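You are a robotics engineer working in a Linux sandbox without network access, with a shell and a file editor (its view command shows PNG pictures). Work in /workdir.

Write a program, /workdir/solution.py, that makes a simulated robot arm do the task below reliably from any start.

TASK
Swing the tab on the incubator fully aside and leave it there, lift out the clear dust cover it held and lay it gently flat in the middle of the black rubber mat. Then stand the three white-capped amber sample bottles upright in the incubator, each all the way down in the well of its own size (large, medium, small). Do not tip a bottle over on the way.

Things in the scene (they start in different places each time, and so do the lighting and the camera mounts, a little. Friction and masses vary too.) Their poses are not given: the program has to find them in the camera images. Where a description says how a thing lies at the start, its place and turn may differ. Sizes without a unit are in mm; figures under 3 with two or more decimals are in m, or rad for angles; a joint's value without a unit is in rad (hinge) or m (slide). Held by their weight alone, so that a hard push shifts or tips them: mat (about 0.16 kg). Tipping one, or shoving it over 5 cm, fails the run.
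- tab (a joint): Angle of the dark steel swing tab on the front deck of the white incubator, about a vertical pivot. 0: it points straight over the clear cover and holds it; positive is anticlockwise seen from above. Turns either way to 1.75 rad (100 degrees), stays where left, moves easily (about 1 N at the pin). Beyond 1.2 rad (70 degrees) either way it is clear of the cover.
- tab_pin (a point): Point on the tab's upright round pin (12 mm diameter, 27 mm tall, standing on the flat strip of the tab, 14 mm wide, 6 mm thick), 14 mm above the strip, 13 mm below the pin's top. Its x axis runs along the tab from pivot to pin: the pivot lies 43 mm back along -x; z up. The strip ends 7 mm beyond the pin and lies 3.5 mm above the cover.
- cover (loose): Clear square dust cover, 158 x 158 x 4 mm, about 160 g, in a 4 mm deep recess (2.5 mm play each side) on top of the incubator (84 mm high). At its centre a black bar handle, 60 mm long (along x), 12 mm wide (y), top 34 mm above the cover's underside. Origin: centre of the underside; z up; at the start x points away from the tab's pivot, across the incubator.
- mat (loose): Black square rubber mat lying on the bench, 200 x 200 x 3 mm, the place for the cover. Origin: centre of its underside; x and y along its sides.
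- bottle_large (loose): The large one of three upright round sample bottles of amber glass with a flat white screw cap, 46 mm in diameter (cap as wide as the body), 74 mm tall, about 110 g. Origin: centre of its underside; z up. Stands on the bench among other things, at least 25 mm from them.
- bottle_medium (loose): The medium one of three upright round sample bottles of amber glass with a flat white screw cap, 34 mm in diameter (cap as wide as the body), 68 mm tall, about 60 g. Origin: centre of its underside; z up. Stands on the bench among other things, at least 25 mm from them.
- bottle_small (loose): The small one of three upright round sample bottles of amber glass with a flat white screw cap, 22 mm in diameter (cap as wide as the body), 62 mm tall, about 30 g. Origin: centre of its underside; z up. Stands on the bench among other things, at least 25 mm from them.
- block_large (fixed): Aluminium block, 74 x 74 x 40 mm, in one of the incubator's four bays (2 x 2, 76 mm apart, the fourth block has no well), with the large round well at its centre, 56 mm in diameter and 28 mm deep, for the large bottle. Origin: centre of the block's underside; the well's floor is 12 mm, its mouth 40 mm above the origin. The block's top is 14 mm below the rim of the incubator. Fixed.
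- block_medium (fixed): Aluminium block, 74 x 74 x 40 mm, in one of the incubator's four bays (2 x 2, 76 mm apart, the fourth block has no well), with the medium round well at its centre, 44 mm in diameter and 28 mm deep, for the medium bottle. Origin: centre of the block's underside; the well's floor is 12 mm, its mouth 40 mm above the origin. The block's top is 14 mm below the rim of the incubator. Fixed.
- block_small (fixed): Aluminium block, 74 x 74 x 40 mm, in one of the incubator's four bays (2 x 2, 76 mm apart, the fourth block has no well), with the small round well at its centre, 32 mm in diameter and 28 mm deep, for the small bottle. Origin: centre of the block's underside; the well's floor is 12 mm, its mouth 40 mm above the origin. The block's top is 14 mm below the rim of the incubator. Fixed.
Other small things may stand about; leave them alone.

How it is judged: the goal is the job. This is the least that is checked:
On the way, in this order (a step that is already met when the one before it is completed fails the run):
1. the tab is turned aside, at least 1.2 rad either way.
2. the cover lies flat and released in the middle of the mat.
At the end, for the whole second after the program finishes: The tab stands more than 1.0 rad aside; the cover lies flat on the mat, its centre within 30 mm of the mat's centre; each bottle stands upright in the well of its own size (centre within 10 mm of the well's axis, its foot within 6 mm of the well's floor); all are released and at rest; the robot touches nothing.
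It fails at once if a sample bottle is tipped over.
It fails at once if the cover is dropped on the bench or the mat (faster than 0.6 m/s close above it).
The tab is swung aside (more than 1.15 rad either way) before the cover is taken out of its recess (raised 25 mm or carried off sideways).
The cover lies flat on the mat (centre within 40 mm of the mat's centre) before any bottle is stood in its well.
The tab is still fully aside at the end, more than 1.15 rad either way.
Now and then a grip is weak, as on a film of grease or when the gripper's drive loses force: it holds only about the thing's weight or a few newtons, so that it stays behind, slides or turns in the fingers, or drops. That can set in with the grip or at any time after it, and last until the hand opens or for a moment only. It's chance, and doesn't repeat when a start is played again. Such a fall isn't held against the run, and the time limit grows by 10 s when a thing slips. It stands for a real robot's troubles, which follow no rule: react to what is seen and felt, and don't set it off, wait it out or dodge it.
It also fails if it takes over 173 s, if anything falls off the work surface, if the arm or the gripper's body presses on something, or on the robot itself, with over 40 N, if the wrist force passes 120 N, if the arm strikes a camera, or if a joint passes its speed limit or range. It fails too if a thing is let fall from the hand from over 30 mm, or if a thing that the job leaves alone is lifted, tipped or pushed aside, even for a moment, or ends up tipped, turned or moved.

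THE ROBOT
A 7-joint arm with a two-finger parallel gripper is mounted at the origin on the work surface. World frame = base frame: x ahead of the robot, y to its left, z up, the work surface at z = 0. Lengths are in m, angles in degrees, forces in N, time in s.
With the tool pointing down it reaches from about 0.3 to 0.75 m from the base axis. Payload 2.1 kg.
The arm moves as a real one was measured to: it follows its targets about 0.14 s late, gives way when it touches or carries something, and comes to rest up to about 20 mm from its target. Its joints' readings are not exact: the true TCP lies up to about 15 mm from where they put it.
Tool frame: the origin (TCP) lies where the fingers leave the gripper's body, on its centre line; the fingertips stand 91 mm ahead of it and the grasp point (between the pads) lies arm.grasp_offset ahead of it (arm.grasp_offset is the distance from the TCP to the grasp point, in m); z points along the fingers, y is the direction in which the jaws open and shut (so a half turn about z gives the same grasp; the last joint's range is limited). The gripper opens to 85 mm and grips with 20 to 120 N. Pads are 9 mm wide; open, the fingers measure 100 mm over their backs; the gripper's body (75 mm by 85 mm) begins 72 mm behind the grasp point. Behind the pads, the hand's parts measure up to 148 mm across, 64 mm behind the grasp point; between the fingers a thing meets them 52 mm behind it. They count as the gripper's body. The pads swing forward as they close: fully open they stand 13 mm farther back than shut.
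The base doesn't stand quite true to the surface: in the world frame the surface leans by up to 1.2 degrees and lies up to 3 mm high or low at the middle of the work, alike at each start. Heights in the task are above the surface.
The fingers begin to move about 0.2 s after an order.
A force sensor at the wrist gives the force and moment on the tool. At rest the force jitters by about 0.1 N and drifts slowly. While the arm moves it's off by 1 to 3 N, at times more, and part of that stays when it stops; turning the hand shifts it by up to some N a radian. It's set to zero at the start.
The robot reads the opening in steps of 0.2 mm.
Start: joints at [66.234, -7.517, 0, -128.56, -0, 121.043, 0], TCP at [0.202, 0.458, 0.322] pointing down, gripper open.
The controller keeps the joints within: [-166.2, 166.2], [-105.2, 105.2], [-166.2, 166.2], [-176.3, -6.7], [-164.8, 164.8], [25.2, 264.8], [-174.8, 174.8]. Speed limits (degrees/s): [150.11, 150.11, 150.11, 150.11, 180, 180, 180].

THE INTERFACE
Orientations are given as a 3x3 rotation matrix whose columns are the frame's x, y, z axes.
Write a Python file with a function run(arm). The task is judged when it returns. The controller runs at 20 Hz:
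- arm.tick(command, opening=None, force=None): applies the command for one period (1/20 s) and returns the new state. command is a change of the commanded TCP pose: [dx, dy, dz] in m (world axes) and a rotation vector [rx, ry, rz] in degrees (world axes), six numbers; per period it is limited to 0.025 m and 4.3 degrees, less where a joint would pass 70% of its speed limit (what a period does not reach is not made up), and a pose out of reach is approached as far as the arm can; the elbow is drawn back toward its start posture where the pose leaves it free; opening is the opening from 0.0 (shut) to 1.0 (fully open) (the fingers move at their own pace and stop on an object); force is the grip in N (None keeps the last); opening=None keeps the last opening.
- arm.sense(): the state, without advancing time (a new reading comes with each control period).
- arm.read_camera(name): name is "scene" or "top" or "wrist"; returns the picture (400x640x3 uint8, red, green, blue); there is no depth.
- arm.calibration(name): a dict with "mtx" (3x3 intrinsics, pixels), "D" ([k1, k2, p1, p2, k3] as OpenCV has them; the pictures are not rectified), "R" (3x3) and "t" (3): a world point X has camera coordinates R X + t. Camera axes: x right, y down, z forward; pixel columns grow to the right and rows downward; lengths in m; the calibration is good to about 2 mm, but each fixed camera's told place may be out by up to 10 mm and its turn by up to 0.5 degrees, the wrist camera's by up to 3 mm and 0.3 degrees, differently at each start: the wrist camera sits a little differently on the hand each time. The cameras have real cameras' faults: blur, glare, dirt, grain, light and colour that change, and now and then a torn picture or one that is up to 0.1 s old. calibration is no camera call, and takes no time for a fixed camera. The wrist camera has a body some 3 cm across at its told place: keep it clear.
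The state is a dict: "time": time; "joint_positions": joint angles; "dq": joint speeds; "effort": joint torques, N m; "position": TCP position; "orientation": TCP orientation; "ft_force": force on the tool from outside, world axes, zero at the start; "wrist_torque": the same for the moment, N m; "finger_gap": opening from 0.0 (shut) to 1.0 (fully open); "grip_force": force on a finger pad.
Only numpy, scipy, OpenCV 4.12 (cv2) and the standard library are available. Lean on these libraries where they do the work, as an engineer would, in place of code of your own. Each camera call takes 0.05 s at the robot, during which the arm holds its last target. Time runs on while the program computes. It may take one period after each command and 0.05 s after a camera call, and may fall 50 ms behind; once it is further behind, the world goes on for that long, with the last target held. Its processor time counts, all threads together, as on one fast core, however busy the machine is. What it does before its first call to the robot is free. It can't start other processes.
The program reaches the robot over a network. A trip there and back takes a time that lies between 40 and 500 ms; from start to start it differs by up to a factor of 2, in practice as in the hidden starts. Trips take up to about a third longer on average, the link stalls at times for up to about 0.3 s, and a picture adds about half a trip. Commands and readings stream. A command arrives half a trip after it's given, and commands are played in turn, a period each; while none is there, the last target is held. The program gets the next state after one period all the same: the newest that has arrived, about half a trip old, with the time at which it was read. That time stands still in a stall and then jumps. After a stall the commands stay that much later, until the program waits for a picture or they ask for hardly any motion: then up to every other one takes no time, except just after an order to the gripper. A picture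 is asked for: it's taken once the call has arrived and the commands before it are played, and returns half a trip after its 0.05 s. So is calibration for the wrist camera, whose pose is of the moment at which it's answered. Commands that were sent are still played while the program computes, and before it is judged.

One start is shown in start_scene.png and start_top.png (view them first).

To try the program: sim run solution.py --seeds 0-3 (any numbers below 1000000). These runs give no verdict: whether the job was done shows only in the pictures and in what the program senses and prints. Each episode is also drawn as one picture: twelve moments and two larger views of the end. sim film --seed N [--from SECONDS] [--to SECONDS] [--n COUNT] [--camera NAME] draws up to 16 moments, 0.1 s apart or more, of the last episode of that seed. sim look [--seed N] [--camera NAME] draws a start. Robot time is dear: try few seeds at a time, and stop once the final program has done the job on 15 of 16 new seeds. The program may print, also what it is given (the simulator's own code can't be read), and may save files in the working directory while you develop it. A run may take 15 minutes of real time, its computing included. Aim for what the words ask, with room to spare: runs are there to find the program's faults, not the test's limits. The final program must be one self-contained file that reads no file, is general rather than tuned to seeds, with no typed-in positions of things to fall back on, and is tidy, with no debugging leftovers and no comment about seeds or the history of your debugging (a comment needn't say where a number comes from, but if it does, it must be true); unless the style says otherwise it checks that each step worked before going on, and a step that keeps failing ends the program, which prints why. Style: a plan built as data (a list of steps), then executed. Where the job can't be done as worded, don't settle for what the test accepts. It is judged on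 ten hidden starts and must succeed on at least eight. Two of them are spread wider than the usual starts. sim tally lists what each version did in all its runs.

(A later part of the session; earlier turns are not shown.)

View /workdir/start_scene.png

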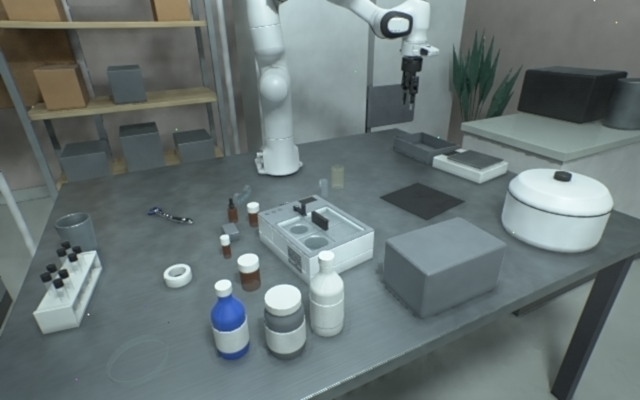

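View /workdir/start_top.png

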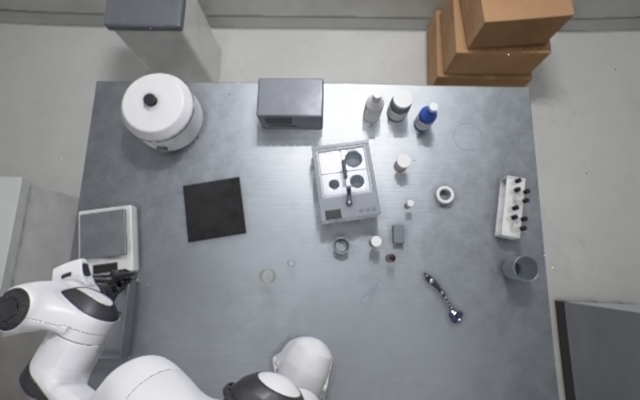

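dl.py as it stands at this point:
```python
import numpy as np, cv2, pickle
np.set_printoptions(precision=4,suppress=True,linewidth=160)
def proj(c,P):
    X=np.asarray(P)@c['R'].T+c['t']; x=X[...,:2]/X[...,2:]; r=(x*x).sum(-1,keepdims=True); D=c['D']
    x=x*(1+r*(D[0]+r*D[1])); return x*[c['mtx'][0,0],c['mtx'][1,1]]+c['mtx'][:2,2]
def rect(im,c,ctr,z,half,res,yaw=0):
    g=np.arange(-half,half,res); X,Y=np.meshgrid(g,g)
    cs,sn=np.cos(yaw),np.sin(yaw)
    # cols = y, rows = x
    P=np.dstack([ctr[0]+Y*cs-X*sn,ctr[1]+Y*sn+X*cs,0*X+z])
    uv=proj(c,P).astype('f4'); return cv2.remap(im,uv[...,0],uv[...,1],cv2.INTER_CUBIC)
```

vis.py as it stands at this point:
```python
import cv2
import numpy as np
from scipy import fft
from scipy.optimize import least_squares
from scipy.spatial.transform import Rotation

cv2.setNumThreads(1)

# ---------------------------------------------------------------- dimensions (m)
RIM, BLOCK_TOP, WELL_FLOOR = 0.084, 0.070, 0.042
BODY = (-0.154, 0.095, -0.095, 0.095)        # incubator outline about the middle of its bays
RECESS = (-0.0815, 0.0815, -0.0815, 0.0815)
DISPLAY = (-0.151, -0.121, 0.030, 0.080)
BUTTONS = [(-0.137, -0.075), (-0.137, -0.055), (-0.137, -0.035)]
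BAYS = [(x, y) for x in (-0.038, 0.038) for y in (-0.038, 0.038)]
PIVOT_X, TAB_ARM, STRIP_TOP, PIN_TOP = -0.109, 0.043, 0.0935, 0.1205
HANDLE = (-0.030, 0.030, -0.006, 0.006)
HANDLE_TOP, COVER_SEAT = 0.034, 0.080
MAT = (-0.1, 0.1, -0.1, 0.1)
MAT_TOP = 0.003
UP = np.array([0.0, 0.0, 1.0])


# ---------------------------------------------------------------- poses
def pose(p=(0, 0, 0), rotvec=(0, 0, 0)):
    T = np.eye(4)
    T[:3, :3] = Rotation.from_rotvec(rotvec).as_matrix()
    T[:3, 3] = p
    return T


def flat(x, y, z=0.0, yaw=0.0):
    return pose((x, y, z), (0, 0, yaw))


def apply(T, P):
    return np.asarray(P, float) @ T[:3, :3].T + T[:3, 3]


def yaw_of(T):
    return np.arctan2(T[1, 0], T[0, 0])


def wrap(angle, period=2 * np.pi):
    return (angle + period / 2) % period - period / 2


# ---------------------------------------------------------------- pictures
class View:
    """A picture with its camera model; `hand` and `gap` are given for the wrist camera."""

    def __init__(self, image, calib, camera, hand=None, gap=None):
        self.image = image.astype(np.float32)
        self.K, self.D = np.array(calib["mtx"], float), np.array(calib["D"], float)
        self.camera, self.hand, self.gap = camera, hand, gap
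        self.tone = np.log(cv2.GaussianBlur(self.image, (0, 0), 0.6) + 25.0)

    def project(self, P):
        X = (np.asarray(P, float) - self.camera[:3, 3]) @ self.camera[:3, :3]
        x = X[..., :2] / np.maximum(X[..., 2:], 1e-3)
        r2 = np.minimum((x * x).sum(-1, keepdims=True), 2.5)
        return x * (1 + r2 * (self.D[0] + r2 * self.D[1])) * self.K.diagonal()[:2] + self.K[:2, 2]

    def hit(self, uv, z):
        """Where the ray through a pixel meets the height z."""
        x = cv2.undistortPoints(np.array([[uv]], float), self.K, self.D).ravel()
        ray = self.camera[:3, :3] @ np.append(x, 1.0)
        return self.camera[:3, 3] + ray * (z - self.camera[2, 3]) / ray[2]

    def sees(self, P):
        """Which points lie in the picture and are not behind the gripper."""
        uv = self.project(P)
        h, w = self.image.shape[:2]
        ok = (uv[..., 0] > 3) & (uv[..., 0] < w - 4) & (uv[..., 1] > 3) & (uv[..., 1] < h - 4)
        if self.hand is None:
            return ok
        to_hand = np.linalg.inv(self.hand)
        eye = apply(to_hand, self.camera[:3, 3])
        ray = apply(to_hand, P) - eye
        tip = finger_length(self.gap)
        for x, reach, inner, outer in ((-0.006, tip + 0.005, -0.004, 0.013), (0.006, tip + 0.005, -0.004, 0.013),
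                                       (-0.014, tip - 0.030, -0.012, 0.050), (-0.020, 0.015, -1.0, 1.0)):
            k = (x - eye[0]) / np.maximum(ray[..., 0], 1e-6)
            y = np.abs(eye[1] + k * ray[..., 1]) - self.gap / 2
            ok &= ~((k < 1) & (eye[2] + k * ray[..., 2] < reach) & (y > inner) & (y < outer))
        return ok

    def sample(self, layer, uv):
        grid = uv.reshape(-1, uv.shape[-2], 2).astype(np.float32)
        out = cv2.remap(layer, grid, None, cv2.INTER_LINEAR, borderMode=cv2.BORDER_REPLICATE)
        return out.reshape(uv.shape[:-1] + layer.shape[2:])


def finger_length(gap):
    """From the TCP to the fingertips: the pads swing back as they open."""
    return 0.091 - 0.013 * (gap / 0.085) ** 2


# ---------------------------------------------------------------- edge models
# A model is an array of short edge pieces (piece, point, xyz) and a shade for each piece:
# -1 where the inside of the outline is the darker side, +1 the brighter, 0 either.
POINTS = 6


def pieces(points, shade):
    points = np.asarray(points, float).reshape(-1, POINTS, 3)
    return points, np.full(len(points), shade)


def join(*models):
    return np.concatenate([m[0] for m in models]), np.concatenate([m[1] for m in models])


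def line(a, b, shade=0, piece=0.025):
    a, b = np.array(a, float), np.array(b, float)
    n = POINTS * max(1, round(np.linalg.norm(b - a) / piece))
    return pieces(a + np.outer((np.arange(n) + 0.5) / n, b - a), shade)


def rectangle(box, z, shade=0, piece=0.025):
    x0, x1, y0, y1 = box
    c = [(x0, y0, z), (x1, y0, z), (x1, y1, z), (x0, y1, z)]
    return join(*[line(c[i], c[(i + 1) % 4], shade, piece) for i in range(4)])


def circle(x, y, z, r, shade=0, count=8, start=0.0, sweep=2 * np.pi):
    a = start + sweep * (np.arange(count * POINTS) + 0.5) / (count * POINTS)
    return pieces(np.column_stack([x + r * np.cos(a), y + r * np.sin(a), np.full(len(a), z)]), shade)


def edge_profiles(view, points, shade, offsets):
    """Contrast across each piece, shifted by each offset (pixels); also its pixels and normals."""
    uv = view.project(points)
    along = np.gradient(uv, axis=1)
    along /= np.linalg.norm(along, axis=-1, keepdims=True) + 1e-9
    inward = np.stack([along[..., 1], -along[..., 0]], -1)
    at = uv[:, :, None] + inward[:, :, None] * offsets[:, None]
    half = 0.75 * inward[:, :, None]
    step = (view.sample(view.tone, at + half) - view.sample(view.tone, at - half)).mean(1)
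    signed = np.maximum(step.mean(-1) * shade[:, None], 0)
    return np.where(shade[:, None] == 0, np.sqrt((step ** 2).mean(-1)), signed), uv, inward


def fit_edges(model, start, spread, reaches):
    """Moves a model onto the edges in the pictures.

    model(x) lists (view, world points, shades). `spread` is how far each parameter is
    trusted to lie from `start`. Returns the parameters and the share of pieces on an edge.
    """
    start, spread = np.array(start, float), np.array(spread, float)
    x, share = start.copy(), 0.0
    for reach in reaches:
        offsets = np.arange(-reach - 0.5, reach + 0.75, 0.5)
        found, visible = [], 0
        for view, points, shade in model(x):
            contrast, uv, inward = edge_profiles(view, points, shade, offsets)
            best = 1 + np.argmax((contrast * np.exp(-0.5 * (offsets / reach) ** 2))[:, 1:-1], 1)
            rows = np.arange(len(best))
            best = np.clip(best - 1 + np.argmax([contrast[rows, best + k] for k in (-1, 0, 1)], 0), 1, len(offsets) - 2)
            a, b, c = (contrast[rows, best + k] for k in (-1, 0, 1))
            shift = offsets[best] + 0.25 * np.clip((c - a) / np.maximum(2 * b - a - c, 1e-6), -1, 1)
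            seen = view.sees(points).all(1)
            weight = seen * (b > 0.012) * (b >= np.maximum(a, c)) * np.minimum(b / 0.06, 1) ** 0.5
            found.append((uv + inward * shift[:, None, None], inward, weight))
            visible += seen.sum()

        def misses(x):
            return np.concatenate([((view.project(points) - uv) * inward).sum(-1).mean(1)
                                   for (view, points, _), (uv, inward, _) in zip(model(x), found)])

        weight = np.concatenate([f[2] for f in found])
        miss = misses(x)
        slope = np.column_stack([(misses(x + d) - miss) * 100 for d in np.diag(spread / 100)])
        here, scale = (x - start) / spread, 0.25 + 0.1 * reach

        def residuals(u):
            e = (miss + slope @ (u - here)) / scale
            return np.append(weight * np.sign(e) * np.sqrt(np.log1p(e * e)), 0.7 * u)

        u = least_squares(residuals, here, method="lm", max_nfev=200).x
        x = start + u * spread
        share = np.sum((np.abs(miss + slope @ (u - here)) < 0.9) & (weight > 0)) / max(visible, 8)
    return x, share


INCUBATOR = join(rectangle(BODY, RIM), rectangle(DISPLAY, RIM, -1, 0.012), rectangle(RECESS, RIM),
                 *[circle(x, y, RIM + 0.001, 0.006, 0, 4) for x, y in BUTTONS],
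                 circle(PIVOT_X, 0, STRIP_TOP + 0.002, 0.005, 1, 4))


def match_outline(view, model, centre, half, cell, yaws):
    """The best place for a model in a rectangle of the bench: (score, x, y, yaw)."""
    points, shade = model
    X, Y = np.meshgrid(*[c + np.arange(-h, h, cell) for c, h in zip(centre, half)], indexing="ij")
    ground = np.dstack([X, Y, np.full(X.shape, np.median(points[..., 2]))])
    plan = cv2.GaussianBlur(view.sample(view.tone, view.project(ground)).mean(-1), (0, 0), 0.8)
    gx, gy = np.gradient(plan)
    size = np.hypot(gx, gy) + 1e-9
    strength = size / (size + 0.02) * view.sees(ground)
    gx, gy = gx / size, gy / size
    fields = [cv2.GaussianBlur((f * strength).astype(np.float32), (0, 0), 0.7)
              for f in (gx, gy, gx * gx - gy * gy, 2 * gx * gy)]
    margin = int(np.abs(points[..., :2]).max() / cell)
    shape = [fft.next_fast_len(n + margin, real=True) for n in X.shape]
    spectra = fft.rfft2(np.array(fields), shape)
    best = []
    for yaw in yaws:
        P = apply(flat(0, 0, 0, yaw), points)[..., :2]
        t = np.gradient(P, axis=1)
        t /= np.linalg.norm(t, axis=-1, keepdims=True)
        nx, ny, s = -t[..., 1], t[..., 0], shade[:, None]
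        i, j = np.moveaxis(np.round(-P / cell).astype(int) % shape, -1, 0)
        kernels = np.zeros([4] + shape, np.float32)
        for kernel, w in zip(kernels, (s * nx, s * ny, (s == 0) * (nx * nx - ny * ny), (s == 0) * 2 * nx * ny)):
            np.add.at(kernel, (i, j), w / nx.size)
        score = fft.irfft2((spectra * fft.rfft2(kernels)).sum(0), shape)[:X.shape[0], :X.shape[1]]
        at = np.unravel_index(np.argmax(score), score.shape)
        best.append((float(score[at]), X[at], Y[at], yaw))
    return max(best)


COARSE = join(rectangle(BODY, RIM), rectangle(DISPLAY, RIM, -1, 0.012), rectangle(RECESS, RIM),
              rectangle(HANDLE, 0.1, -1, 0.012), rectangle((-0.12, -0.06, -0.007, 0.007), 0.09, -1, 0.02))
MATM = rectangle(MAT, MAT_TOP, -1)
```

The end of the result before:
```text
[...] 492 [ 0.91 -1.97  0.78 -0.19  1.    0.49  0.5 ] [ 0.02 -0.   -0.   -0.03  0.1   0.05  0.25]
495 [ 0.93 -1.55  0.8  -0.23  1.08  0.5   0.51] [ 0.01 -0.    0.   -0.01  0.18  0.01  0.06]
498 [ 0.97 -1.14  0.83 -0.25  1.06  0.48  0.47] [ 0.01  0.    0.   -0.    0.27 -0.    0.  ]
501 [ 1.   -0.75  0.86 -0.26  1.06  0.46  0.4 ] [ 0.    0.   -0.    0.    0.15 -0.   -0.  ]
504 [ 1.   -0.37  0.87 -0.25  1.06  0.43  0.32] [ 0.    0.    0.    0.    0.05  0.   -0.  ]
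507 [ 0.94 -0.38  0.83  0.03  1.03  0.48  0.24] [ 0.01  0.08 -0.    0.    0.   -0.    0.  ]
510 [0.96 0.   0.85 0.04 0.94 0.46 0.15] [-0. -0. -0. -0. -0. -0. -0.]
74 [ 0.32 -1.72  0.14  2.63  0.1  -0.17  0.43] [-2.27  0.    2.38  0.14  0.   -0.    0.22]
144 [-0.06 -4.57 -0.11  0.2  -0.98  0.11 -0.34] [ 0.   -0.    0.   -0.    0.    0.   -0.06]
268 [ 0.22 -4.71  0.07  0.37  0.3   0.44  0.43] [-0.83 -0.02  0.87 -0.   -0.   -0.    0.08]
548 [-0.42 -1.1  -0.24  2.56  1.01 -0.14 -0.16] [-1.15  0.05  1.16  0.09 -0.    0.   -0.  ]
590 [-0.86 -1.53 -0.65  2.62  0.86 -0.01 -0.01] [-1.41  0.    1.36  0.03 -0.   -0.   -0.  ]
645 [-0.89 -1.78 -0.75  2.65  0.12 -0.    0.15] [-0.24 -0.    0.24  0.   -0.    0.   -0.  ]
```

```bash
cd /workdir; cat > t4.py <<'E'
from vis import *; from dl import *
def cam(c):
    T=np.eye(4);T[:3,:3]=c['R'].T;T[:3,3]=-c['R'].T@c['t'];return T
def H(s):
    T=np.eye(4);T[:3,:3]=s['orientation'];T[:3,3]=s['position'];return T
rows=[]
for f in range(4):
    rec=pickle.load(open(f'd/s_{f}.pkl','rb'))[0]
    W=[r for r in rec if r[0]=='wrist' and r[3]['finger_gap']>0.95]
    n,im,c,s=W[0]; v=View(im,c,cam(c),H(s),0.085)
    mean=np.mean([r[1] for r in W],0); mean=np.clip((mean-20)*1.5,0,255).astype('u1')
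    row=[]
    for sg,x0 in((1,170),(-1,360)):
      for src in (mean,im):
        cr=cv2.resize(src[230:310,x0:x0+80],None,fx=6,fy=6,interpolation=cv2.INTER_CUBIC)
        for P in [(x,sg*y,z) for x in(-.0045,.0045) for y in (.0425,.05) for z in (.078,.041)]:
            u=(v.project(apply(H(s),P))-[x0,230]+0.5)*6-0.5; cv2.circle(cr,(round(u[0]),round(u[1])),2,(255,0,0),-1)
        row.append(cr)
    rows.append(np.hstack(row))
cv2.imwrite('m.png',np.vstack(rows)[...,::-1])
E
python t4.py
```

View /workdir/m.png

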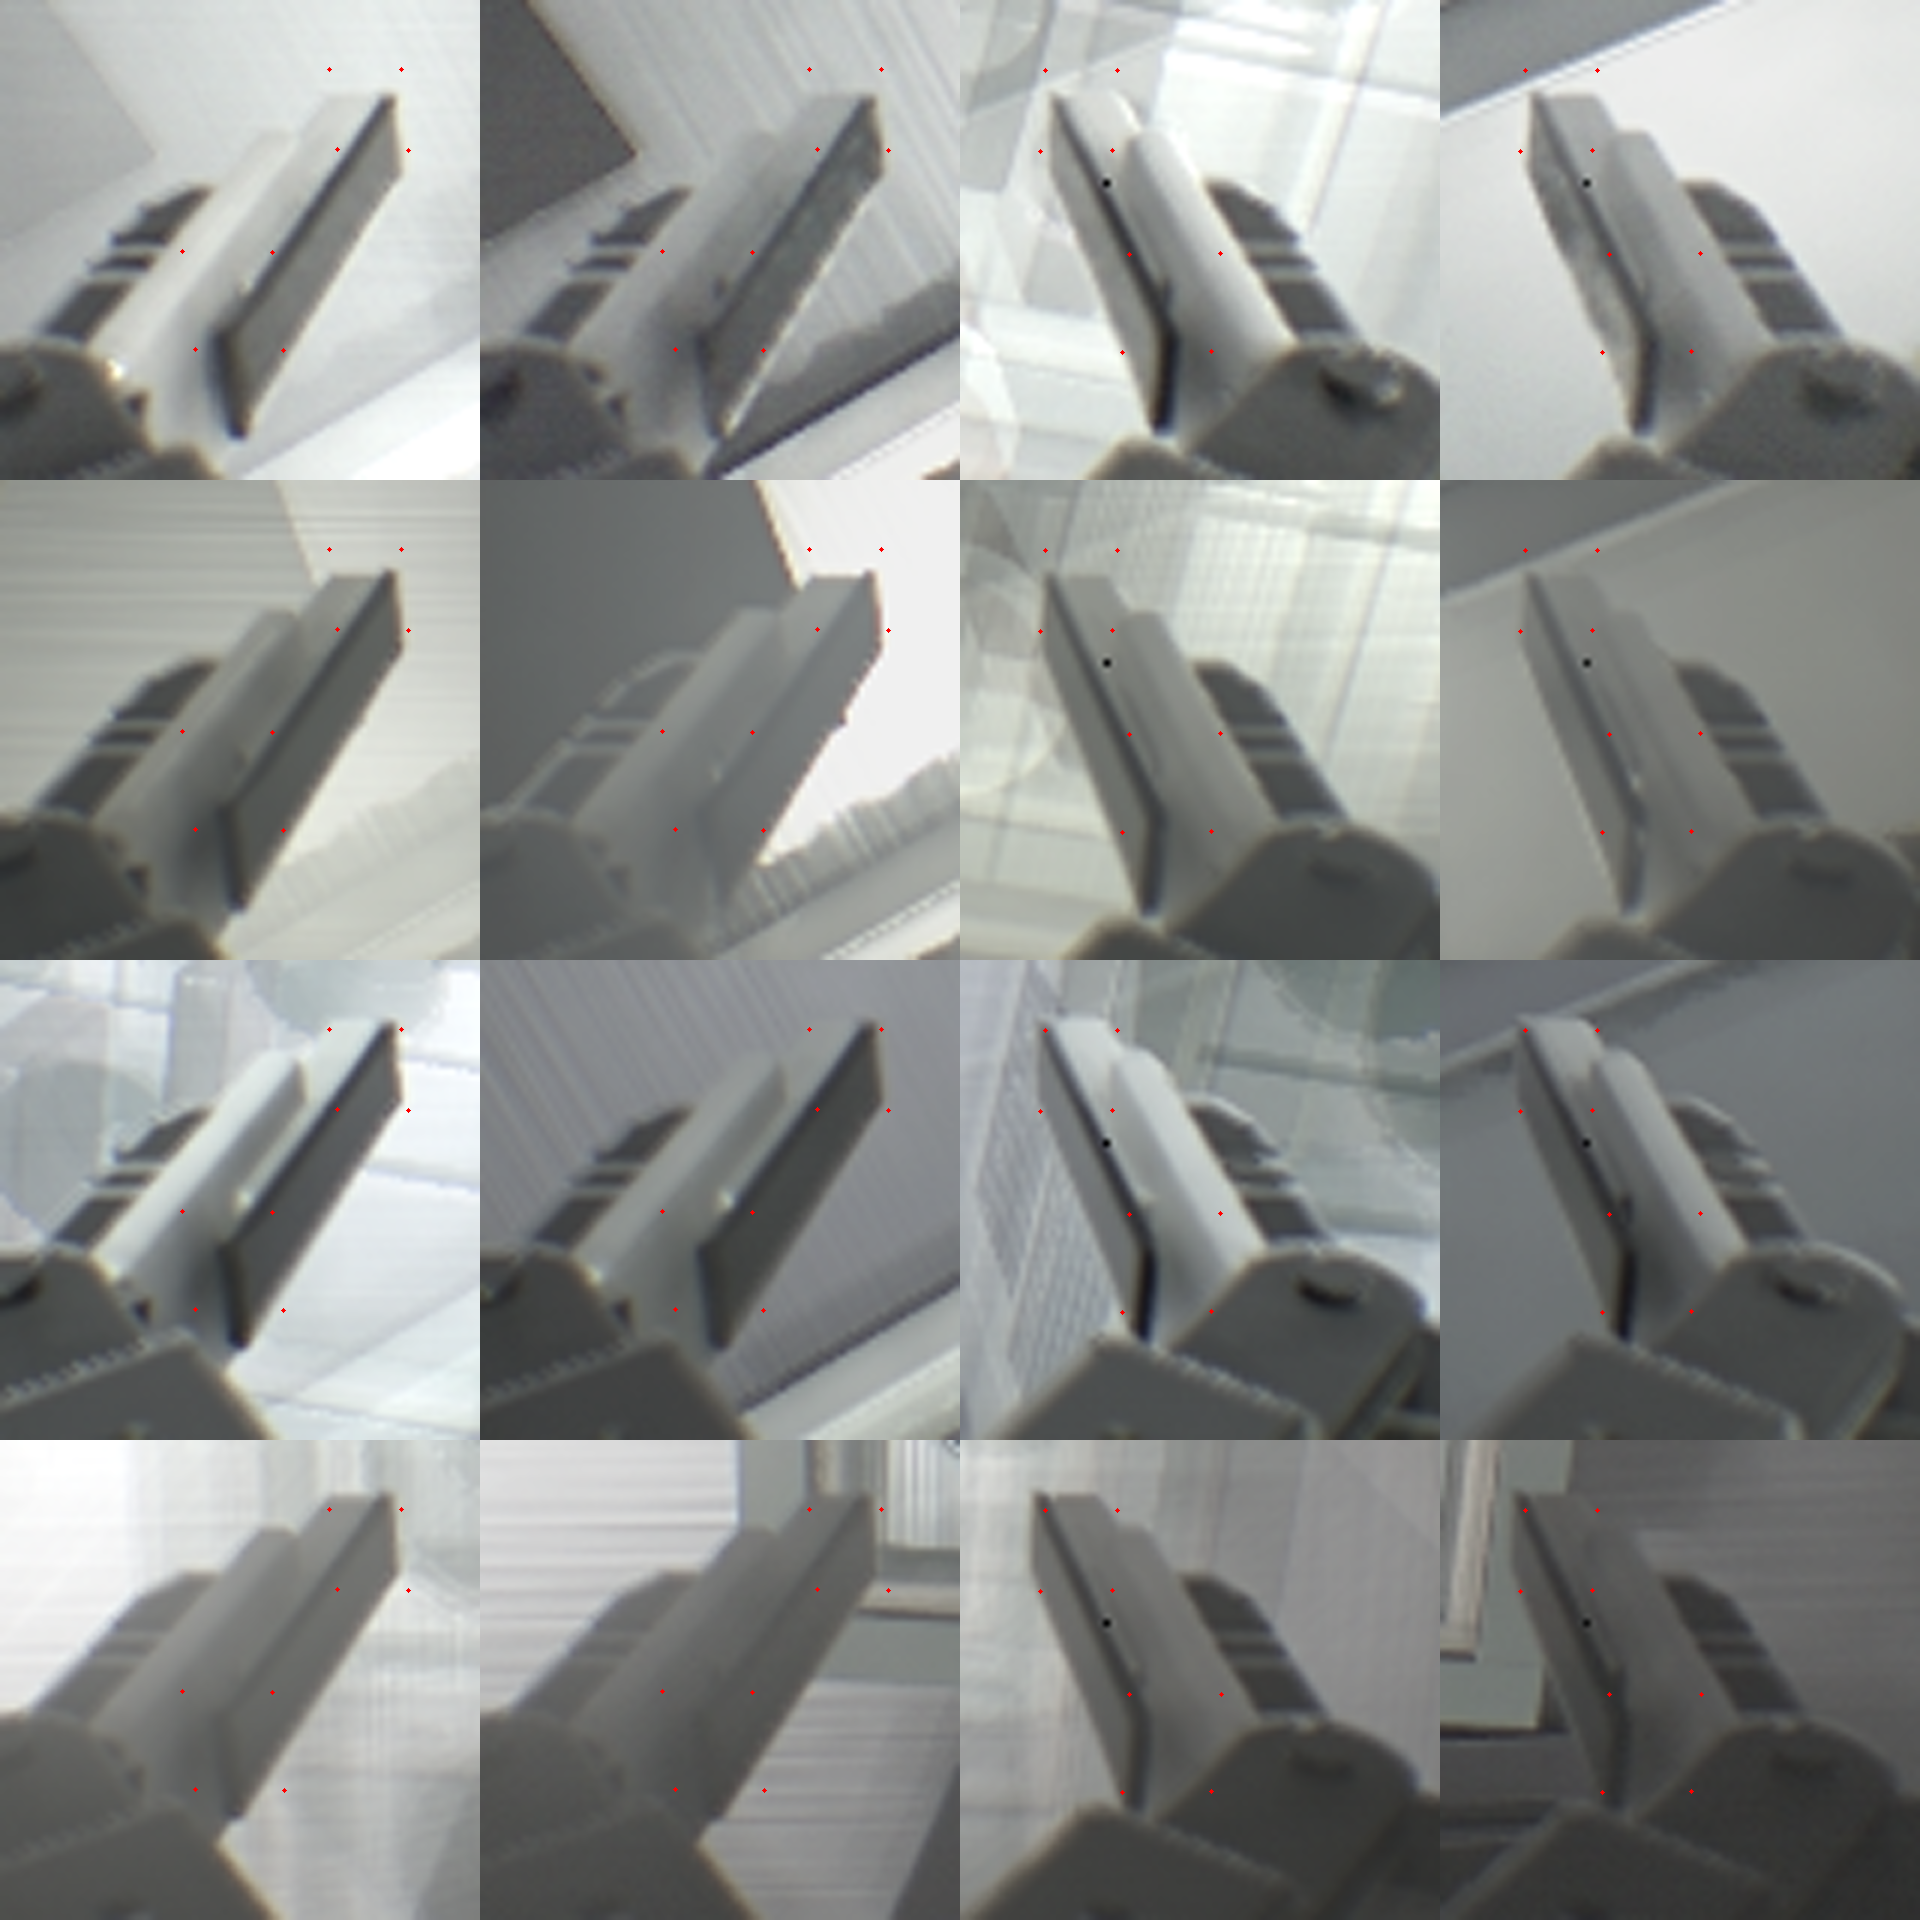

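```bash
cd /workdir; cat > t5.py <<'E'
from dl import *
def cr(f,i,x,y,h=45):
    rec=pickle.load(open(f'd/s_{f}.pkl','rb'))[0]
    im=cv2.copyMakeBorder(rec[i][1],50,50,50,50,0)
    return cv2.resize(im[y+50-h:y+50+h,x+50-h:x+50+h],(450,450),interpolation=cv2.INTER_CUBIC)
a=[cr(3,6,42,222),cr(3,9,180,110),cr(3,9,298,235),cr(3,10,345,140)]
b=[cr(1,4,100,250),cr(0,4,90,202),cr(2,4,45,160),cr(2,5,215,175)]
cv2.imwrite('m.png',np.vstack([np.hstack(a),np.hstack(b)])[...,::-1])
rec=pickle.load(open(f'd/s_3.pkl','rb'))[0]
im=rec[9][1]
for n,(x,y) in dict(cap=(172,97),body=(200,103),sb=(177,139),scap=(154,140),mb=(298,236),mcap=(297,256),bg=(240,130)).items(): print(n,im[y-1:y+2,x-1:x+2].mean((0,1)))
E
python t5.py
```

View /workdir/m.png

```text
cap [153.2222 151.3333 147.4444]
body [83.8889 79.2222 76.4444]
sb [105.8889 100.6667  97.6667]
scap [155.2222 153.3333 149.8889]
mb [115.5556 112.2222 111.7778]
mcap [175.1111 173.1111 168.8889]
bg [155.3333 155.     154.5556]
```

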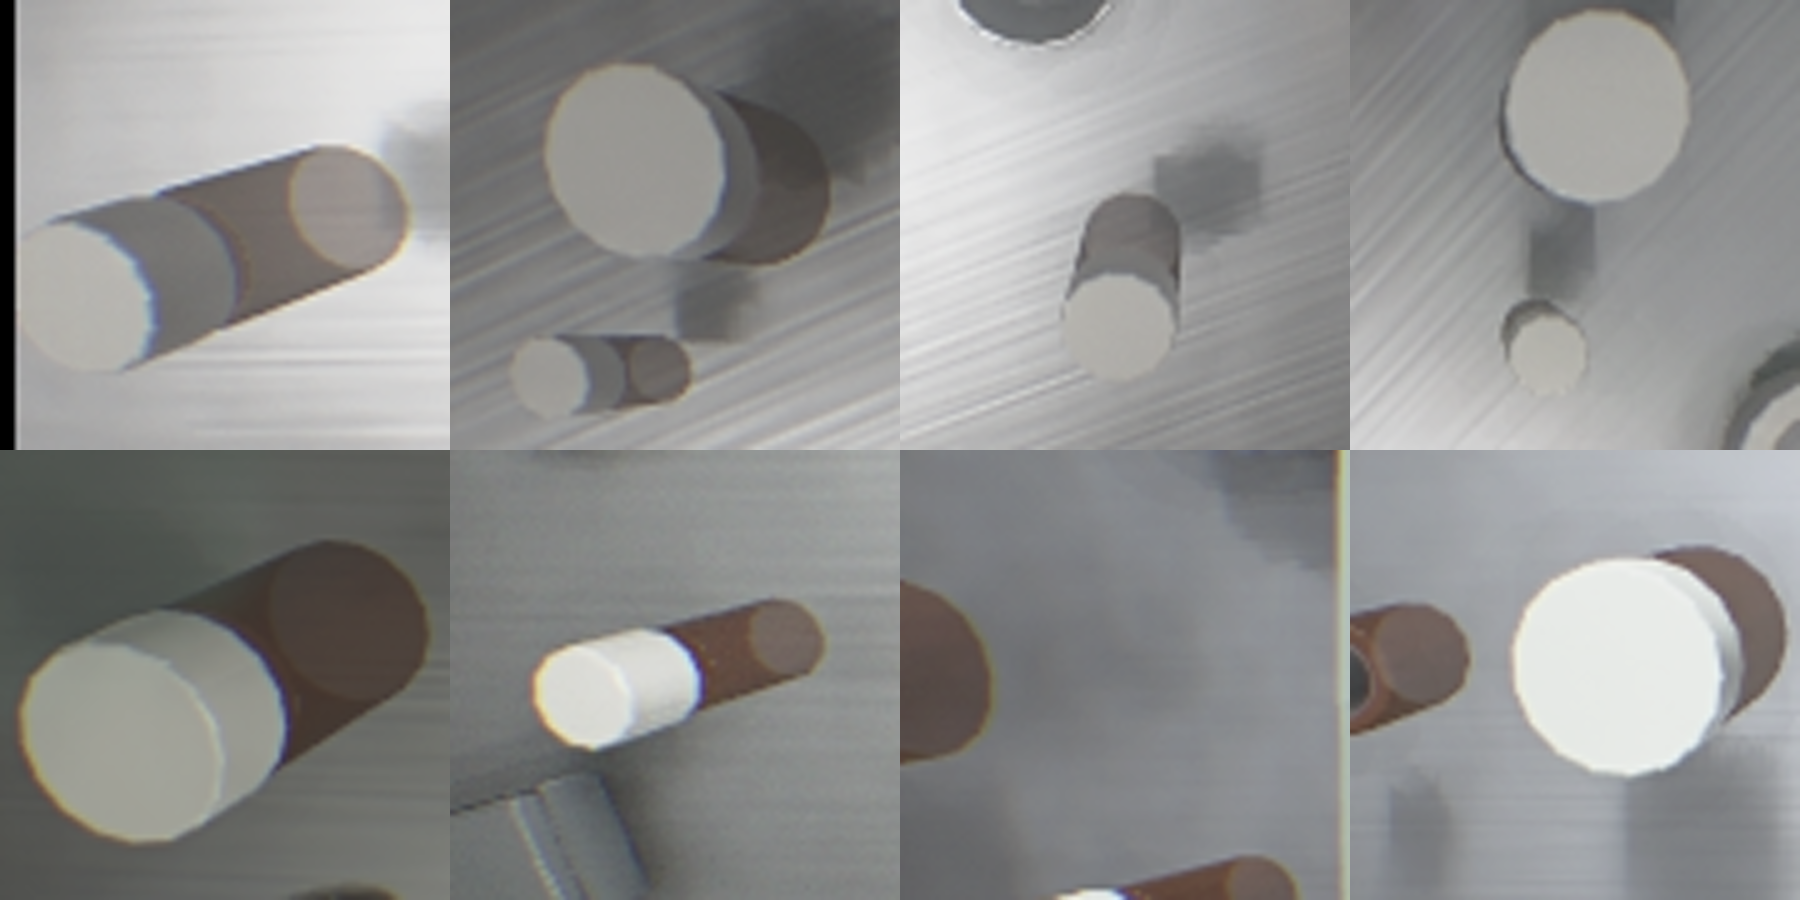

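```bash
cd /workdir; python - <<'E'
s=open('vis.py').read()
s=s.replace('(-0.014, tip - 0.030, -0.012, 0.050), (-0.020, 0.015, -1.0, 1.0))','(-0.014, tip - 0.040, -0.004, 0.045), (-0.016, 0.022, -0.014, 1.0),\n                                       (-0.020, 0.002, -1.0, 1.0))')
open('vis.py','w').write(s)
E
cat > vis2.py <<'E'
from vis import *
from collections import namedtuple
Size = namedtuple("Size", "name radius height well")
SIZES = [Size("large", 0.023, 0.074, 0.028), Size("medium", 0.017, 0.068, 0.022), Size("small", 0.011, 0.062, 0.016)]
CAP = 0.020

def placed(view, T, model):
    return view, apply(T, model[0]), model[1]

def support(*parts):
    """How well models lie on edges, from 0 to 1, averaged over their visible pieces."""
    values = []
    for view, points, shade in parts:
        contrast = edge_profiles(view, points, shade, np.array([-0.7, 0, 0.7]))[0].max(1)
        values.append((contrast / (contrast + 0.05))[view.sees(points).all(1)])
    values = np.concatenate(values)
    return values.sum() / max(len(values), 6)

def pads(gap):
    z, parts = finger_length(gap), []
    for y in (gap / 2, -gap / 2):
        out = np.sign(y)
        parts += [line((0.0045, y, z - 0.040), (0.0045, y, z - 0.001), 0, 0.010),
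                  line((-0.0035, y, z), (0.0035, y, z), 0, 0.004),
                  line((-0.0045, y + 0.0015 * out, z - 0.0005), (-0.0045, y + 0.006 * out, z - 0.0005), 0, 0.002)]
    return join(*parts)

def tab_model():
    return join(line((0.010, -0.007, STRIP_TOP), (0.036, -0.007, STRIP_TOP), -1, 0.009),
                line((0.036, 0.007, STRIP_TOP), (0.010, 0.007, STRIP_TOP), -1, 0.009),
                line((-0.010, 0.006, STRIP_TOP), (-0.010, -0.006, STRIP_TOP), -1),
                circle(TAB_ARM, 0, PIN_TOP, 0.006, 0, 6))

def bottle_model(size, eye):
    """The edges of an upright bottle at the origin that are seen from `eye`."""
    r, h = size.radius, size.height
    top = circle(0, 0, h, r, 0, 10)
    distance = np.hypot(eye[0], eye[1])
    if distance < r + 0.010:
        return top
    facing, half = np.arctan2(eye[1], eye[0]), np.arccos(r / distance)
    a, b = (r * np.array([np.cos(t), np.sin(t)]) for t in (facing - half, facing + half))
    return join(top, circle(0, 0, h - CAP, r, 1, 3, facing - 0.7 * half, 1.4 * half),
                circle(0, 0, 0, r, -1, 4, facing - 0.9 * half, 1.8 * half),
                line((*a, h - CAP), (*a, 0), -1), line((*b, 0), (*b, h - CAP), -1))

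def fit_bottle(views, size, foot, spread, reaches):
    models = [bottle_model(size, v.camera[:3, 3] - foot) for v in views]
    model = lambda x: [placed(v, pose(x), m) for v, m in zip(views, models)]
    foot, share = fit_edges(model, foot, spread, reaches)
    return foot, share, support(*model(foot))

def cap_candidates(views, size, count=6):
    cell = 0.002
    X, Y = np.meshgrid(np.arange(0.1, 0.85, cell), np.arange(-0.75, 0.75, cell), indexing="ij")
    ground = np.dstack([X, Y, np.full(X.shape, size.height)])
    k = int(size.radius / cell) + 3
    i, j = np.mgrid[-k:k + 1, -k:k + 1]
    ring = np.exp(-0.5 * (np.hypot(i, j) - size.radius / cell) ** 2)
    turn = 2 * np.arctan2(j, i)
    total, count_seen = 0, 0
    for view in views:
        plan = view.sample(view.tone, view.project(ground))
        gx, gy = (cv2.Sobel(plan, -1, dx, dy) / 8 for dx, dy in ((0, 1), (1, 0)))
        energy = (gx * gx + gy * gy).mean(-1) + 0.015 ** 2
        seen = view.sees(ground)
        for field, wave in (((gx * gx - gy * gy).mean(-1), np.cos(turn)), (2 * (gx * gy).mean(-1), np.sin(turn))):
            total = total + cv2.filter2D(field / energy * seen, -1, ring * wave / ring.sum())
        count_seen = count_seen + cv2.filter2D(seen.astype(np.float32), -1, ring / ring.sum())
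    score = total / np.maximum(count_seen, 1)
    peaks = np.argwhere((score == cv2.dilate(score, np.ones((11, 11)))) & (score > 0.1))
    peaks = sorted(map(tuple, peaks), key=lambda p: -score[p])[:count]
    return [(np.array([X[p], Y[p], 0.0]),score[p]) for p in peaks]
E
cat > t6.py <<'E'
from vis2 import *; from dl import *; import time, itertools
def cam(c):
    T=np.eye(4);T[:3,:3]=c['R'].T;T[:3,3]=-c['R'].T@c['t'];return T
def H(s):
    T=np.eye(4);T[:3,:3]=s['orientation'];T[:3,3]=s['position'];return T
out=[]
for f in range(4):
    rec=pickle.load(open(f'd/s_{f}.pkl','rb'))[0]
    V=[View(im,c,cam(c),H(s),0.085) for n,im,c,s in rec if n=='wrist' and s['finger_gap']>0.95]
    free=[View(v.image,dict(mtx=v.K,D=v.D),v.camera) for v in V]
    P=pads(0.085)
    def mount(idx):
        model=lambda x:[placed(free[i],V[i].hand@pose(x),P) for i in idx]
        g=np.arange(-0.004,0.0041,0.001)
        st=max(((a,b,0) for a in g for b in g),key=lambda x:support(*model(x)))
        return fit_edges(model,st,[.002,.002,.002],(2.5,1.5,1))
    print('seed',f)
    for idx in [[0],[1],[2],[3],[0,1,2],[2,3,4]]:
        t=time.process_time();x,sh=mount(idx); print('  ',idx,x*1000,round(sh,2),round(time.process_time()-t,2))
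    for v in V: v.camera=v.hand@pose(-x)@np.linalg.inv(v.hand)@v.camera
    sv=[V[1],V[3]] if f<3 else V[8:10]
    for size in SIZES:
        t=time.process_time();C=cap_candidates(sv,size); t=time.process_time()-t
        for foot,sc in C:
            t1=time.process_time()
            x,sh,su=fit_bottle(sv,size,foot,[.003,.003,.005],(3,1.5)); print('  ',size.name,round(sc,2),x*1000,round(sh,2),round(su,2),round(t,2),round(time.process_time()-t1,2))
E
python t6.py
```

```text
seed 0
   [0] [ 0.4947 -0.0799 -4.3721] 0.88 0.04
   [1] [ 0.3933 -0.2719 -3.656 ] 0.88 0.04
   [2] [ 1.0118  0.3725 -2.2068] 0.81 0.03
   [3] [ 0.3566 -0.2277 -4.0156] 0.88 0.04
   [0, 1, 2] [ 0.296  -0.2031 -4.0531] 0.85 0.09
   [2, 3, 4] [ 0.2517 -0.2641 -4.2288] 0.79 0.08
   large 0.77 [ 476.3533 -395.6702   -1.7104] 0.27 0.39 0.98 0.01
   large 0.72 [ 370.4644 -324.9958   -4.0846] 0.56 0.66 0.98 0.01
   large 0.57 [558.7119 123.7348   4.982 ] 0.37 0.41 0.98 0.02
   large 0.57 [551.7283  59.6887  -1.188 ] 0.36 0.42 0.98 0.01
   large 0.4 [ 567.0513 -630.9871    1.4123] 0.19 0.31 0.98 0.01
   large 0.39 [ 408.3803 -366.7132   -0.2444] 0.25 0.19 0.98 0.01
   medium 0.84 [ 473.9333 -392.8799    1.8704] 0.29 0.45 0.65 0.02
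   medium 0.5 [549.0265  54.8448   2.7527] 0.29 0.37 0.65 0.01
   medium 0.4 [473.3523 185.8999  -1.4418] 0.29 0.54 0.65 0.01
   medium 0.38 [470.6633 164.7786  -0.0029] 0.25 0.34 0.65 0.01
   medium 0.37 [ 485.5832 -259.6391    0.7682] 0.42 0.44 0.65 0.02
   medium 0.36 [ 388.9922 -261.031     0.391 ] 0.26 0.32 0.65 0.01
   small 0.7 [ 574.6578 -230.7738   -0.6593] 0.64 0.74 0.63 0.01
   small 0.63 [ 480.0677 -391.6267    3.3306] 0.31 0.35 0.63 0.01
   small 0.6 [491.0259 113.7613   0.0865] 0.19 0.34 0.63 0.02
   small 0.42 [ 414.1596 -252.3022   -1.5309] 0.38 0.59 0.63 0.03
   small 0.41 [ 655.8612 -187.8801    1.0029] 0.22 0.26 0.63 0.01
   small 0.36 [ 423.6861 -205.5494    2.2177] 0.24 0.23 0.63 0.01
seed 1
   [0] [ 1.2828  0.035  -2.7783] 1.0 0.03
   [1] [ 1.38    0.3643 -2.5163] 0.88 0.03
   [2] [ 1.518   0.4078 -1.8976] 0.94 0.04
   [3] [ 1.4111  0.2694 -2.294 ] 1.0 0.03
   [0, 1, 2] [ 1.4479  0.2872 -2.326 ] 0.94 0.07
   [2, 3, 4] [ 1.4521  0.309  -2.2533] 0.98 0.07
   large 0.86 [561.4911 137.8946  -1.0045] 0.47 0.47 0.61 0.01
   large 0.85 [ 634.0911 -224.7957    0.5777] 0.75 0.78 0.61 0.01
   large 0.81 [ 490.314  -432.4381   -2.4426] 0.35 0.47 0.61 0.01
   large 0.8 [ 488.0319 -413.3166    5.6675] 0.38 0.33 0.61 0.01
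   large 0.51 [617.8813  51.8644  -2.6226] 0.36 0.33 0.61 0.02
   large 0.44 [ 567.2877 -631.8495   -0.2335] 0.29 0.28 0.61 0.01
   medium 0.82 [ 488.7321 -427.9135    1.3681] 0.27 0.46 0.56 0.01
   medium 0.75 [551.5567  64.4756  -4.975 ] 0.4 0.45 0.56 0.02
   medium 0.65 [ 368.2549 -290.2039   -6.4136] 0.61 0.75 0.56 0.02
   medium 0.44 [463.5807 168.0381   1.0405] 0.32 0.33 0.56 0.01
   medium 0.42 [467.4372 189.5075  -1.1741] 0.29 0.5 0.56 0.01
   medium 0.41 [557.3861 135.4493   0.0728] 0.33 0.3 0.56 0.02
   small 0.68 [ 566.7073 -445.4756   -3.5083] 0.7 0.72 0.56 0.01
   small 0.67 [ 483.76   -425.9078    2.62  ] 0.26 0.38 0.56 0.01
   small 0.47 [483.629  118.1968   1.7677] 0.19 0.29 0.56 0.01
   small 0.47 [544.5233  63.023   -1.0627] 0.24 0.28 0.56 0.01
   small 0.45 [ 446.3003 -570.6987    0.1247] 0.24 0.17 0.56 0.01
   small 0.41 [ 549.6091 -347.6838    0.5324] 0.55 0.57 0.56 0.02
seed 2
   [0] [-1.5505  0.2943 -0.7603] 0.88 0.03
   [1] [-1.7102  0.4027 -0.1851] 0.88 0.03
   [2] [-1.6407  0.3997 -0.8677] 1.0 0.03
   [3] [-0.96    1.0562  1.2594] 0.75 0.03
   [0, 1, 2] [-1.6492  0.3741 -0.8137] 0.94 0.07
   [2, 3, 4] [-1.6261  0.5204 -0.5864] 0.9 0.07
   large 0.74 [ 530.3745 -379.6393   -0.9658] 0.61 0.71 0.57 0.01
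   large 0.53 [ 574.7583 -634.8654    1.2799] 0.38 0.37 0.57 0.02
   large 0.52 [ 579.1762 -142.5135   -6.1835] 0.38 0.38 0.57 0.01
   large 0.5 [584.0987 -61.3191  -1.6528] 0.31 0.34 0.57 0.02
   large 0.45 [ 458.2311 -219.0329    0.7732] 0.38 0.42 0.57 0.01
   large 0.4 [ 440.358  -613.0813   -0.1973] 0.24 0.28 0.57 0.02
   medium 0.73 [ 354.6916 -307.9069   -5.2095] 0.61 0.74 0.57 0.01
   medium 0.7 [598.3115 -61.1687  -1.5055] 0.43 0.43 0.57 0.01
   medium 0.45 [ 583.5851 -644.9887   -0.1597] 0.24 0.34 0.57 0.01
   medium 0.42 [ 476.0985 -623.5748   -1.5074] 0.33 0.32 0.57 0.01
   medium 0.4 [ 536.9282 -378.2047    3.8471] 0.29 0.4 0.57 0.01
   medium 0.4 [ 457.765  -263.6296   -0.0317] 0.29 0.43 0.57 0.01
   small 0.68 [ 589.4893 -291.1156   -0.0362] 0.62 0.75 0.57 0.01
   small 0.66 [ 526.1816 -426.05      6.2461] 0.41 0.31 0.57 0.01
   small 0.52 [597.563  -60.1016  -6.5109] 0.26 0.34 0.57 0.01
   small 0.48 [ 534.1092 -456.3949   -1.0381] 0.32 0.51 0.57 0.02
   small 0.45 [ 357.6247 -304.0924   -1.7291] 0.25 0.42 0.57 0.01
   small 0.43 [ 572.0537 -433.1935   -0.5144] 0.27 0.25 0.57 0.01
seed 3
   [0] [-1.9488  0.8931 -0.0769] 1.0 0.03
   [1] [-2.5287  0.8655 -0.97  ] 0.94 0.03
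   [2] [-1.9091  1.153  -0.3053] 1.0 0.03
   [3] [-2.0725  0.7064 -0.542 ] 0.94 0.03
   [0, 1, 2] [-2.0724  1.0104 -0.2216] 0.96 0.08
   [2, 3, 4] [-1.7606  0.9734 -0.0138] 0.94 0.08
   large 0.86 [661.9746 -10.0509   1.492 ] 0.41 0.36 0.68 0.01
   large 0.75 [ 402.1239 -329.808    -3.5897] 0.74 0.65 0.68 0.01
   large 0.55 [ 183.1288 -479.5386   -8.9049] 0.29 0.34 0.68 0.01
   large 0.41 [ 510.4481 -347.6055   -2.9828] 0.24 0.4 0.68 0.01
   large 0.4 [586.7868  -9.016   -5.6427] 0.26 0.25 0.68 0.01
   large 0.4 [654.6026  84.1485   2.8087] 0.33 0.37 0.68 0.01
   medium 0.67 [ 658.2012 -265.5672    1.6079] 0.83 0.72 0.7 0.02
   medium 0.57 [595.0835  75.8558  -3.2017] 0.4 0.3 0.7 0.01
   medium 0.48 [ 179.6768 -478.6263    0.8901] 0.55 0.43 0.7 0.01
   medium 0.45 [661.4979 -13.6061  -1.1929] 0.22 0.25 0.7 0.03
   medium 0.44 [496.1029  98.1425  -4.1977] 0.19 0.27 0.7 0.02
   medium 0.44 [495.4745 118.1578  -0.3745] 0.24 0.37 0.7 0.02
   small 0.5 [586.4153  46.3237   8.5064] 0.41 0.36 0.64 0.02
   small 0.46 [ 176.2691 -491.1108   -3.6296] 0.55 0.49 0.64 0.01
   small 0.46 [520.7711  57.0647  -0.7601] 0.24 0.33 0.64 0.02
   small 0.45 [664.0523  50.1298  -0.8289] 0.32 0.3 0.64 0.01
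   small 0.44 [ 515.2922 -455.8474   -1.7609] 0.48 0.53 0.64 0.02
   small 0.39 [622.7399  82.9506   1.1765] 0.39 0.33 0.64 0.01
```

```bash
cd /workdir; cat > t7.py <<'E'
from vis2 import *; import vis2; from dl import *; import time, itertools
def cam(c):
    T=np.eye(4);T[:3,:3]=c['R'].T;T[:3,3]=-c['R'].T@c['t'];return T
def H(s):
    T=np.eye(4);T[:3,:3]=s['orientation'];T[:3,3]=s['position'];return T
VV=[]
for f in range(4):
    rec=pickle.load(open(f'd/s_{f}.pkl','rb'))[0]
    VV.append([View(im,c,cam(c),H(s),0.085) for n,im,c,s in rec if n=='wrist' and s['finger_gap']>0.95])
B=[(0,0,(370,-325)),(0,2,(574,-231)),(1,0,(634,-225)),(1,1,(368,-290)),(1,2,(567,-445)),(2,0,(530,-380)),(2,2,(589,-291)),(3,0,(402,-330)),(3,1,(658,-265))]
for f,k,xy in B:
  for v in (VV[f][1:3] if f<3 else VV[f][8:10]):
    sz=SIZES[k]; foot=np.r_[xy,0]/1000
    if not v.sees(foot+[0,0,sz.height]) : continue
    foot,sh,su=fit_bottle([v],sz,foot,[.004,.004,.005],(4,2))
    res=[]
    for cap in np.arange(0.012,0.03,0.001):
        vis2.CAP=cap; m=bottle_model(sz,v.camera[:3,3]-foot)
        if len(m[0])>10: res.append((edge_profiles(*placed(v,pose(foot),(m[0][10:13],m[1][10:13])),np.array([0.]))[0].mean(),cap))
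    vis2.CAP=0.02
    print(f,sz.name,foot*1000,round(sh,2),res and np.array(max(res)))
# incubator dims
def model(p):
    return join(rectangle(p[0:4],RIM),rectangle(p[4:8],RIM,-1,0.0125),rectangle(RECESS,RIM),*[circle(p[8],p[9]+0.02*i,RIM+0.001,p[10],0,4) for i in range(3)],circle(p[11],0,p[12],p[13],1,4),
       circle(p[14],p[15],BLOCK_TOP,1e-5,0,1))
p0=np.array([*BODY,*DISPLAY,-0.137,-0.075,0.006,PIVOT_X,0.0955,0.005,0,0])
for f,I,idx in((0,(0.6,0.1,-0.19),(1,2)),(1,(0.6,0.1,-0.17),(1,2)),(2,(0.62,-0.08,-0.17),(1,2,3)),(3,(0.626,0.035,-0.087),(1,2,3,5,6))):
    V=[VV[f][i] for i in idx]; T=[]
    for v in V:
        b=match_outline(v,COARSE,I[:2],(0.2,0.2),0.002,I[2]+np.radians(np.arange(-6,7,1.5)))
        T0=flat(b[1],b[2],0,b[3])
        x,sh=fit_edges(lambda x:[placed(v,T0@pose(x[:3],x[3:]),INCUBATOR)],np.zeros(6),[.004,.004,.01,.02,.02,.02],(6,3,2,1.5)); T.append(T0@pose(x[:3],x[3:]))
    def M(x):
        m=model(p0+np.r_[x[:14],0,0]); m=(m[0][:-1],m[1][:-1])
        return [placed(v,t@pose(x[14+6*i:17+6*i],x[17+6*i:20+6*i]),m) for i,(v,t) in enumerate(zip(V,T))]
    x,sh=fit_edges(M,np.zeros(14+6*len(V)),[0.001]*12+[0.003,0.001]+[.003,.003,.003,.01,.01,.01]*len(V),(2,1.5,1))
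    print(np.round((p0[:14]+x[:14])*1000,1),sh)
    # wells and tab
    for bay in BAYS:
        sc=[support(*[placed(v,t,circle(*bay,BLOCK_TOP,s.well,-1,12)) for v,t in zip(V,T)]) for s in SIZES]; k=np.argmax(sc)
        x,sh=fit_edges(lambda x:[placed(v,t,circle(x[0],x[1],BLOCK_TOP,x[2],-1,12)) for v,t in zip(V,T)],[*bay,SIZES[k].well],[.002]*3,(2.5,1.5))
        print('   ',np.round(sc,2),x*1000,round(sh,2))
    TAB=tab_model()
    for v,t in zip(V,T):
        A=np.arange(-1.8,1.8,0.02); sc=[support(placed(v,t@flat(PIVOT_X,0,0,a),TAB)) for a in A]; a=A[np.argmax(sc)]
        x,sh=fit_edges(lambda x:[placed(v,t@flat(x[0],x[1],0,x[2]),TAB)],[PIVOT_X,0,a],[.002,.001,.05],(2,1.5))
        print('   tab',round(max(sc),2),round(np.max(np.array(sc)[abs(A-a)>0.3]),2),x,sh)
E
python t7.py
```

```text
0 large [ 370.5835 -326.9492   -2.1031] 0.67 [0.4026 0.02  ]
0 small [ 577.4318 -236.3301   -3.6408] 0.81 [0.4965 0.02  ]
0 small [ 576.3469 -236.6204   -2.2838] 0.71 [0.4689 0.02  ]
1 large [ 636.6045 -227.3431   -0.2811] 0.82 [0.3669 0.02  ]
1 large [ 636.3385 -230.3511   -1.9958] 0.58 [0.3642 0.02  ]
1 medium [ 369.1103 -293.85     -7.4381] 0.81 [0.3764 0.02  ]
2 large [ 531.0411 -386.7514   -5.5144] 0.87 [0.3233 0.02  ]
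2 small [ 589.8291 -295.7242   -3.5039] 0.81 [0.3956 0.02  ]
2 small [ 588.8922 -296.5157   -2.6181] 0.76 [0.379 0.02 ]
3 large [ 400.3628 -330.1863   -3.5339] 0.81 [0.1165 0.02  ]
3 large [ 399.7247 -329.0672   -1.8686] 0.71 [0.2303 0.012 ]
3 medium [ 660.0268 -268.1035   -6.923 ] 0.9 [0.0422 0.021 ]
3 medium [ 659.406  -263.7596   -2.7872] 0.9 [0.2388 0.02  ]
[-154.1   97.3  -94.7   94.5 -151.4 -121.1   29.6   80.  -136.   -75.2    6.1 -106.6   96.6    4.9] 0.9230769230769231
    [0.04 0.8  0.28] [-36.9073 -37.5802  22.6946] 1.0
    [0.7  0.22 0.14] [-37.0769  38.231   28.2343] 0.79
    [0.05 0.02 0.03] [ 37.0472 -36.6525  28.7231] 0.04
    [0.14 0.   0.  ] [37.1345 37.4601 28.037 ] 0.12
   tab 0.72 0.47 [-0.1072 -0.0011  0.2803] 0.9230769230769231
   tab 0.68 0.5 [-0.1077 -0.0006  0.2689] 0.8461538461538461
[-154.9   96.1  -94.5   94.1 -151.9 -121.9   29.8   79.9 -137.1  -75.     6.2 -107.1   97.3    4.8] 0.9652777777777778
    [0.05 0.1  0.78] [-37.445  -37.4339  16.9855] 0.92
    [0.24 0.81 0.12] [-37.4831  38.5681  23.2589] 0.79
    [0.78 0.15 0.1 ] [ 39.2471 -37.9551  28.6892] 1.0
    [0.12 0.06 0.  ] [37.3208 37.8188 28.7086] 0.12
   tab 0.6 0.52 [-0.1087 -0.0011 -0.038 ] 0.6923076923076923
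   tab 0.62 0.55 [-0.1078  0.0012 -0.0492] 0.7692307692307693
[-154.5   95.   -95.1   94.5 -150.9 -121.3   29.9   80.1 -136.2  -74.6    6.4 -106.6   95.9    4.9] 0.9319371727748691
    [0.77 0.22 0.16] [-37.7    -37.8695  28.2393] 0.97
    [0.03 0.11 0.75] [-37.3551  37.8919  16.6198] 0.9
    [0.14 0.48 0.06] [ 37.1686 -38.5052  21.4019] 0.5
    [0.   0.   0.01] [38. 38. 16.] 0.0
   tab 0.72 0.49 [-0.1094 -0.0009  0.071 ] 0.6923076923076923
   tab 0.64 0.51 [-0.1088  0.0002  0.0416] 0.6923076923076923
   tab 0.78 0.53 [-0.1071 -0.0011  0.0066] 0.5384615384615384
[-155.4   96.7  -94.6   96.  -152.7 -122.5   30.7   81.1 -137.1  -74.3    6.5 -107.3   95.2    4.9] 0.9216710182767625
    [0.73 0.09 0.03] [-37.3263 -38.106   29.1133] 0.66
    [0.03 0.14 0.74] [-38.9496  38.738   16.2627] 0.58
    [0.21 0.75 0.11] [ 39.1959 -38.0376  23.2891] 0.63
    [0.01 0.02 0.02] [38. 38. 22.] 0.0
   tab 0.62 0.45 [-0.1092 -0.     -0.1534] 0.6153846153846154
   tab 0.57 0.42 [-0.108   0.0005 -0.2037] 0.8461538461538461
   tab 0.58 0.5 [-0.1075 -0.     -0.16  ] 0.8461538461538461
   tab 0.52 0.47 [-0.1071  0.0004 -0.1611] 0.7692307692307693
   tab 0.53 0.41 [-0.1084 -0.0001 -0.1698] 0.5384615384615384
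```

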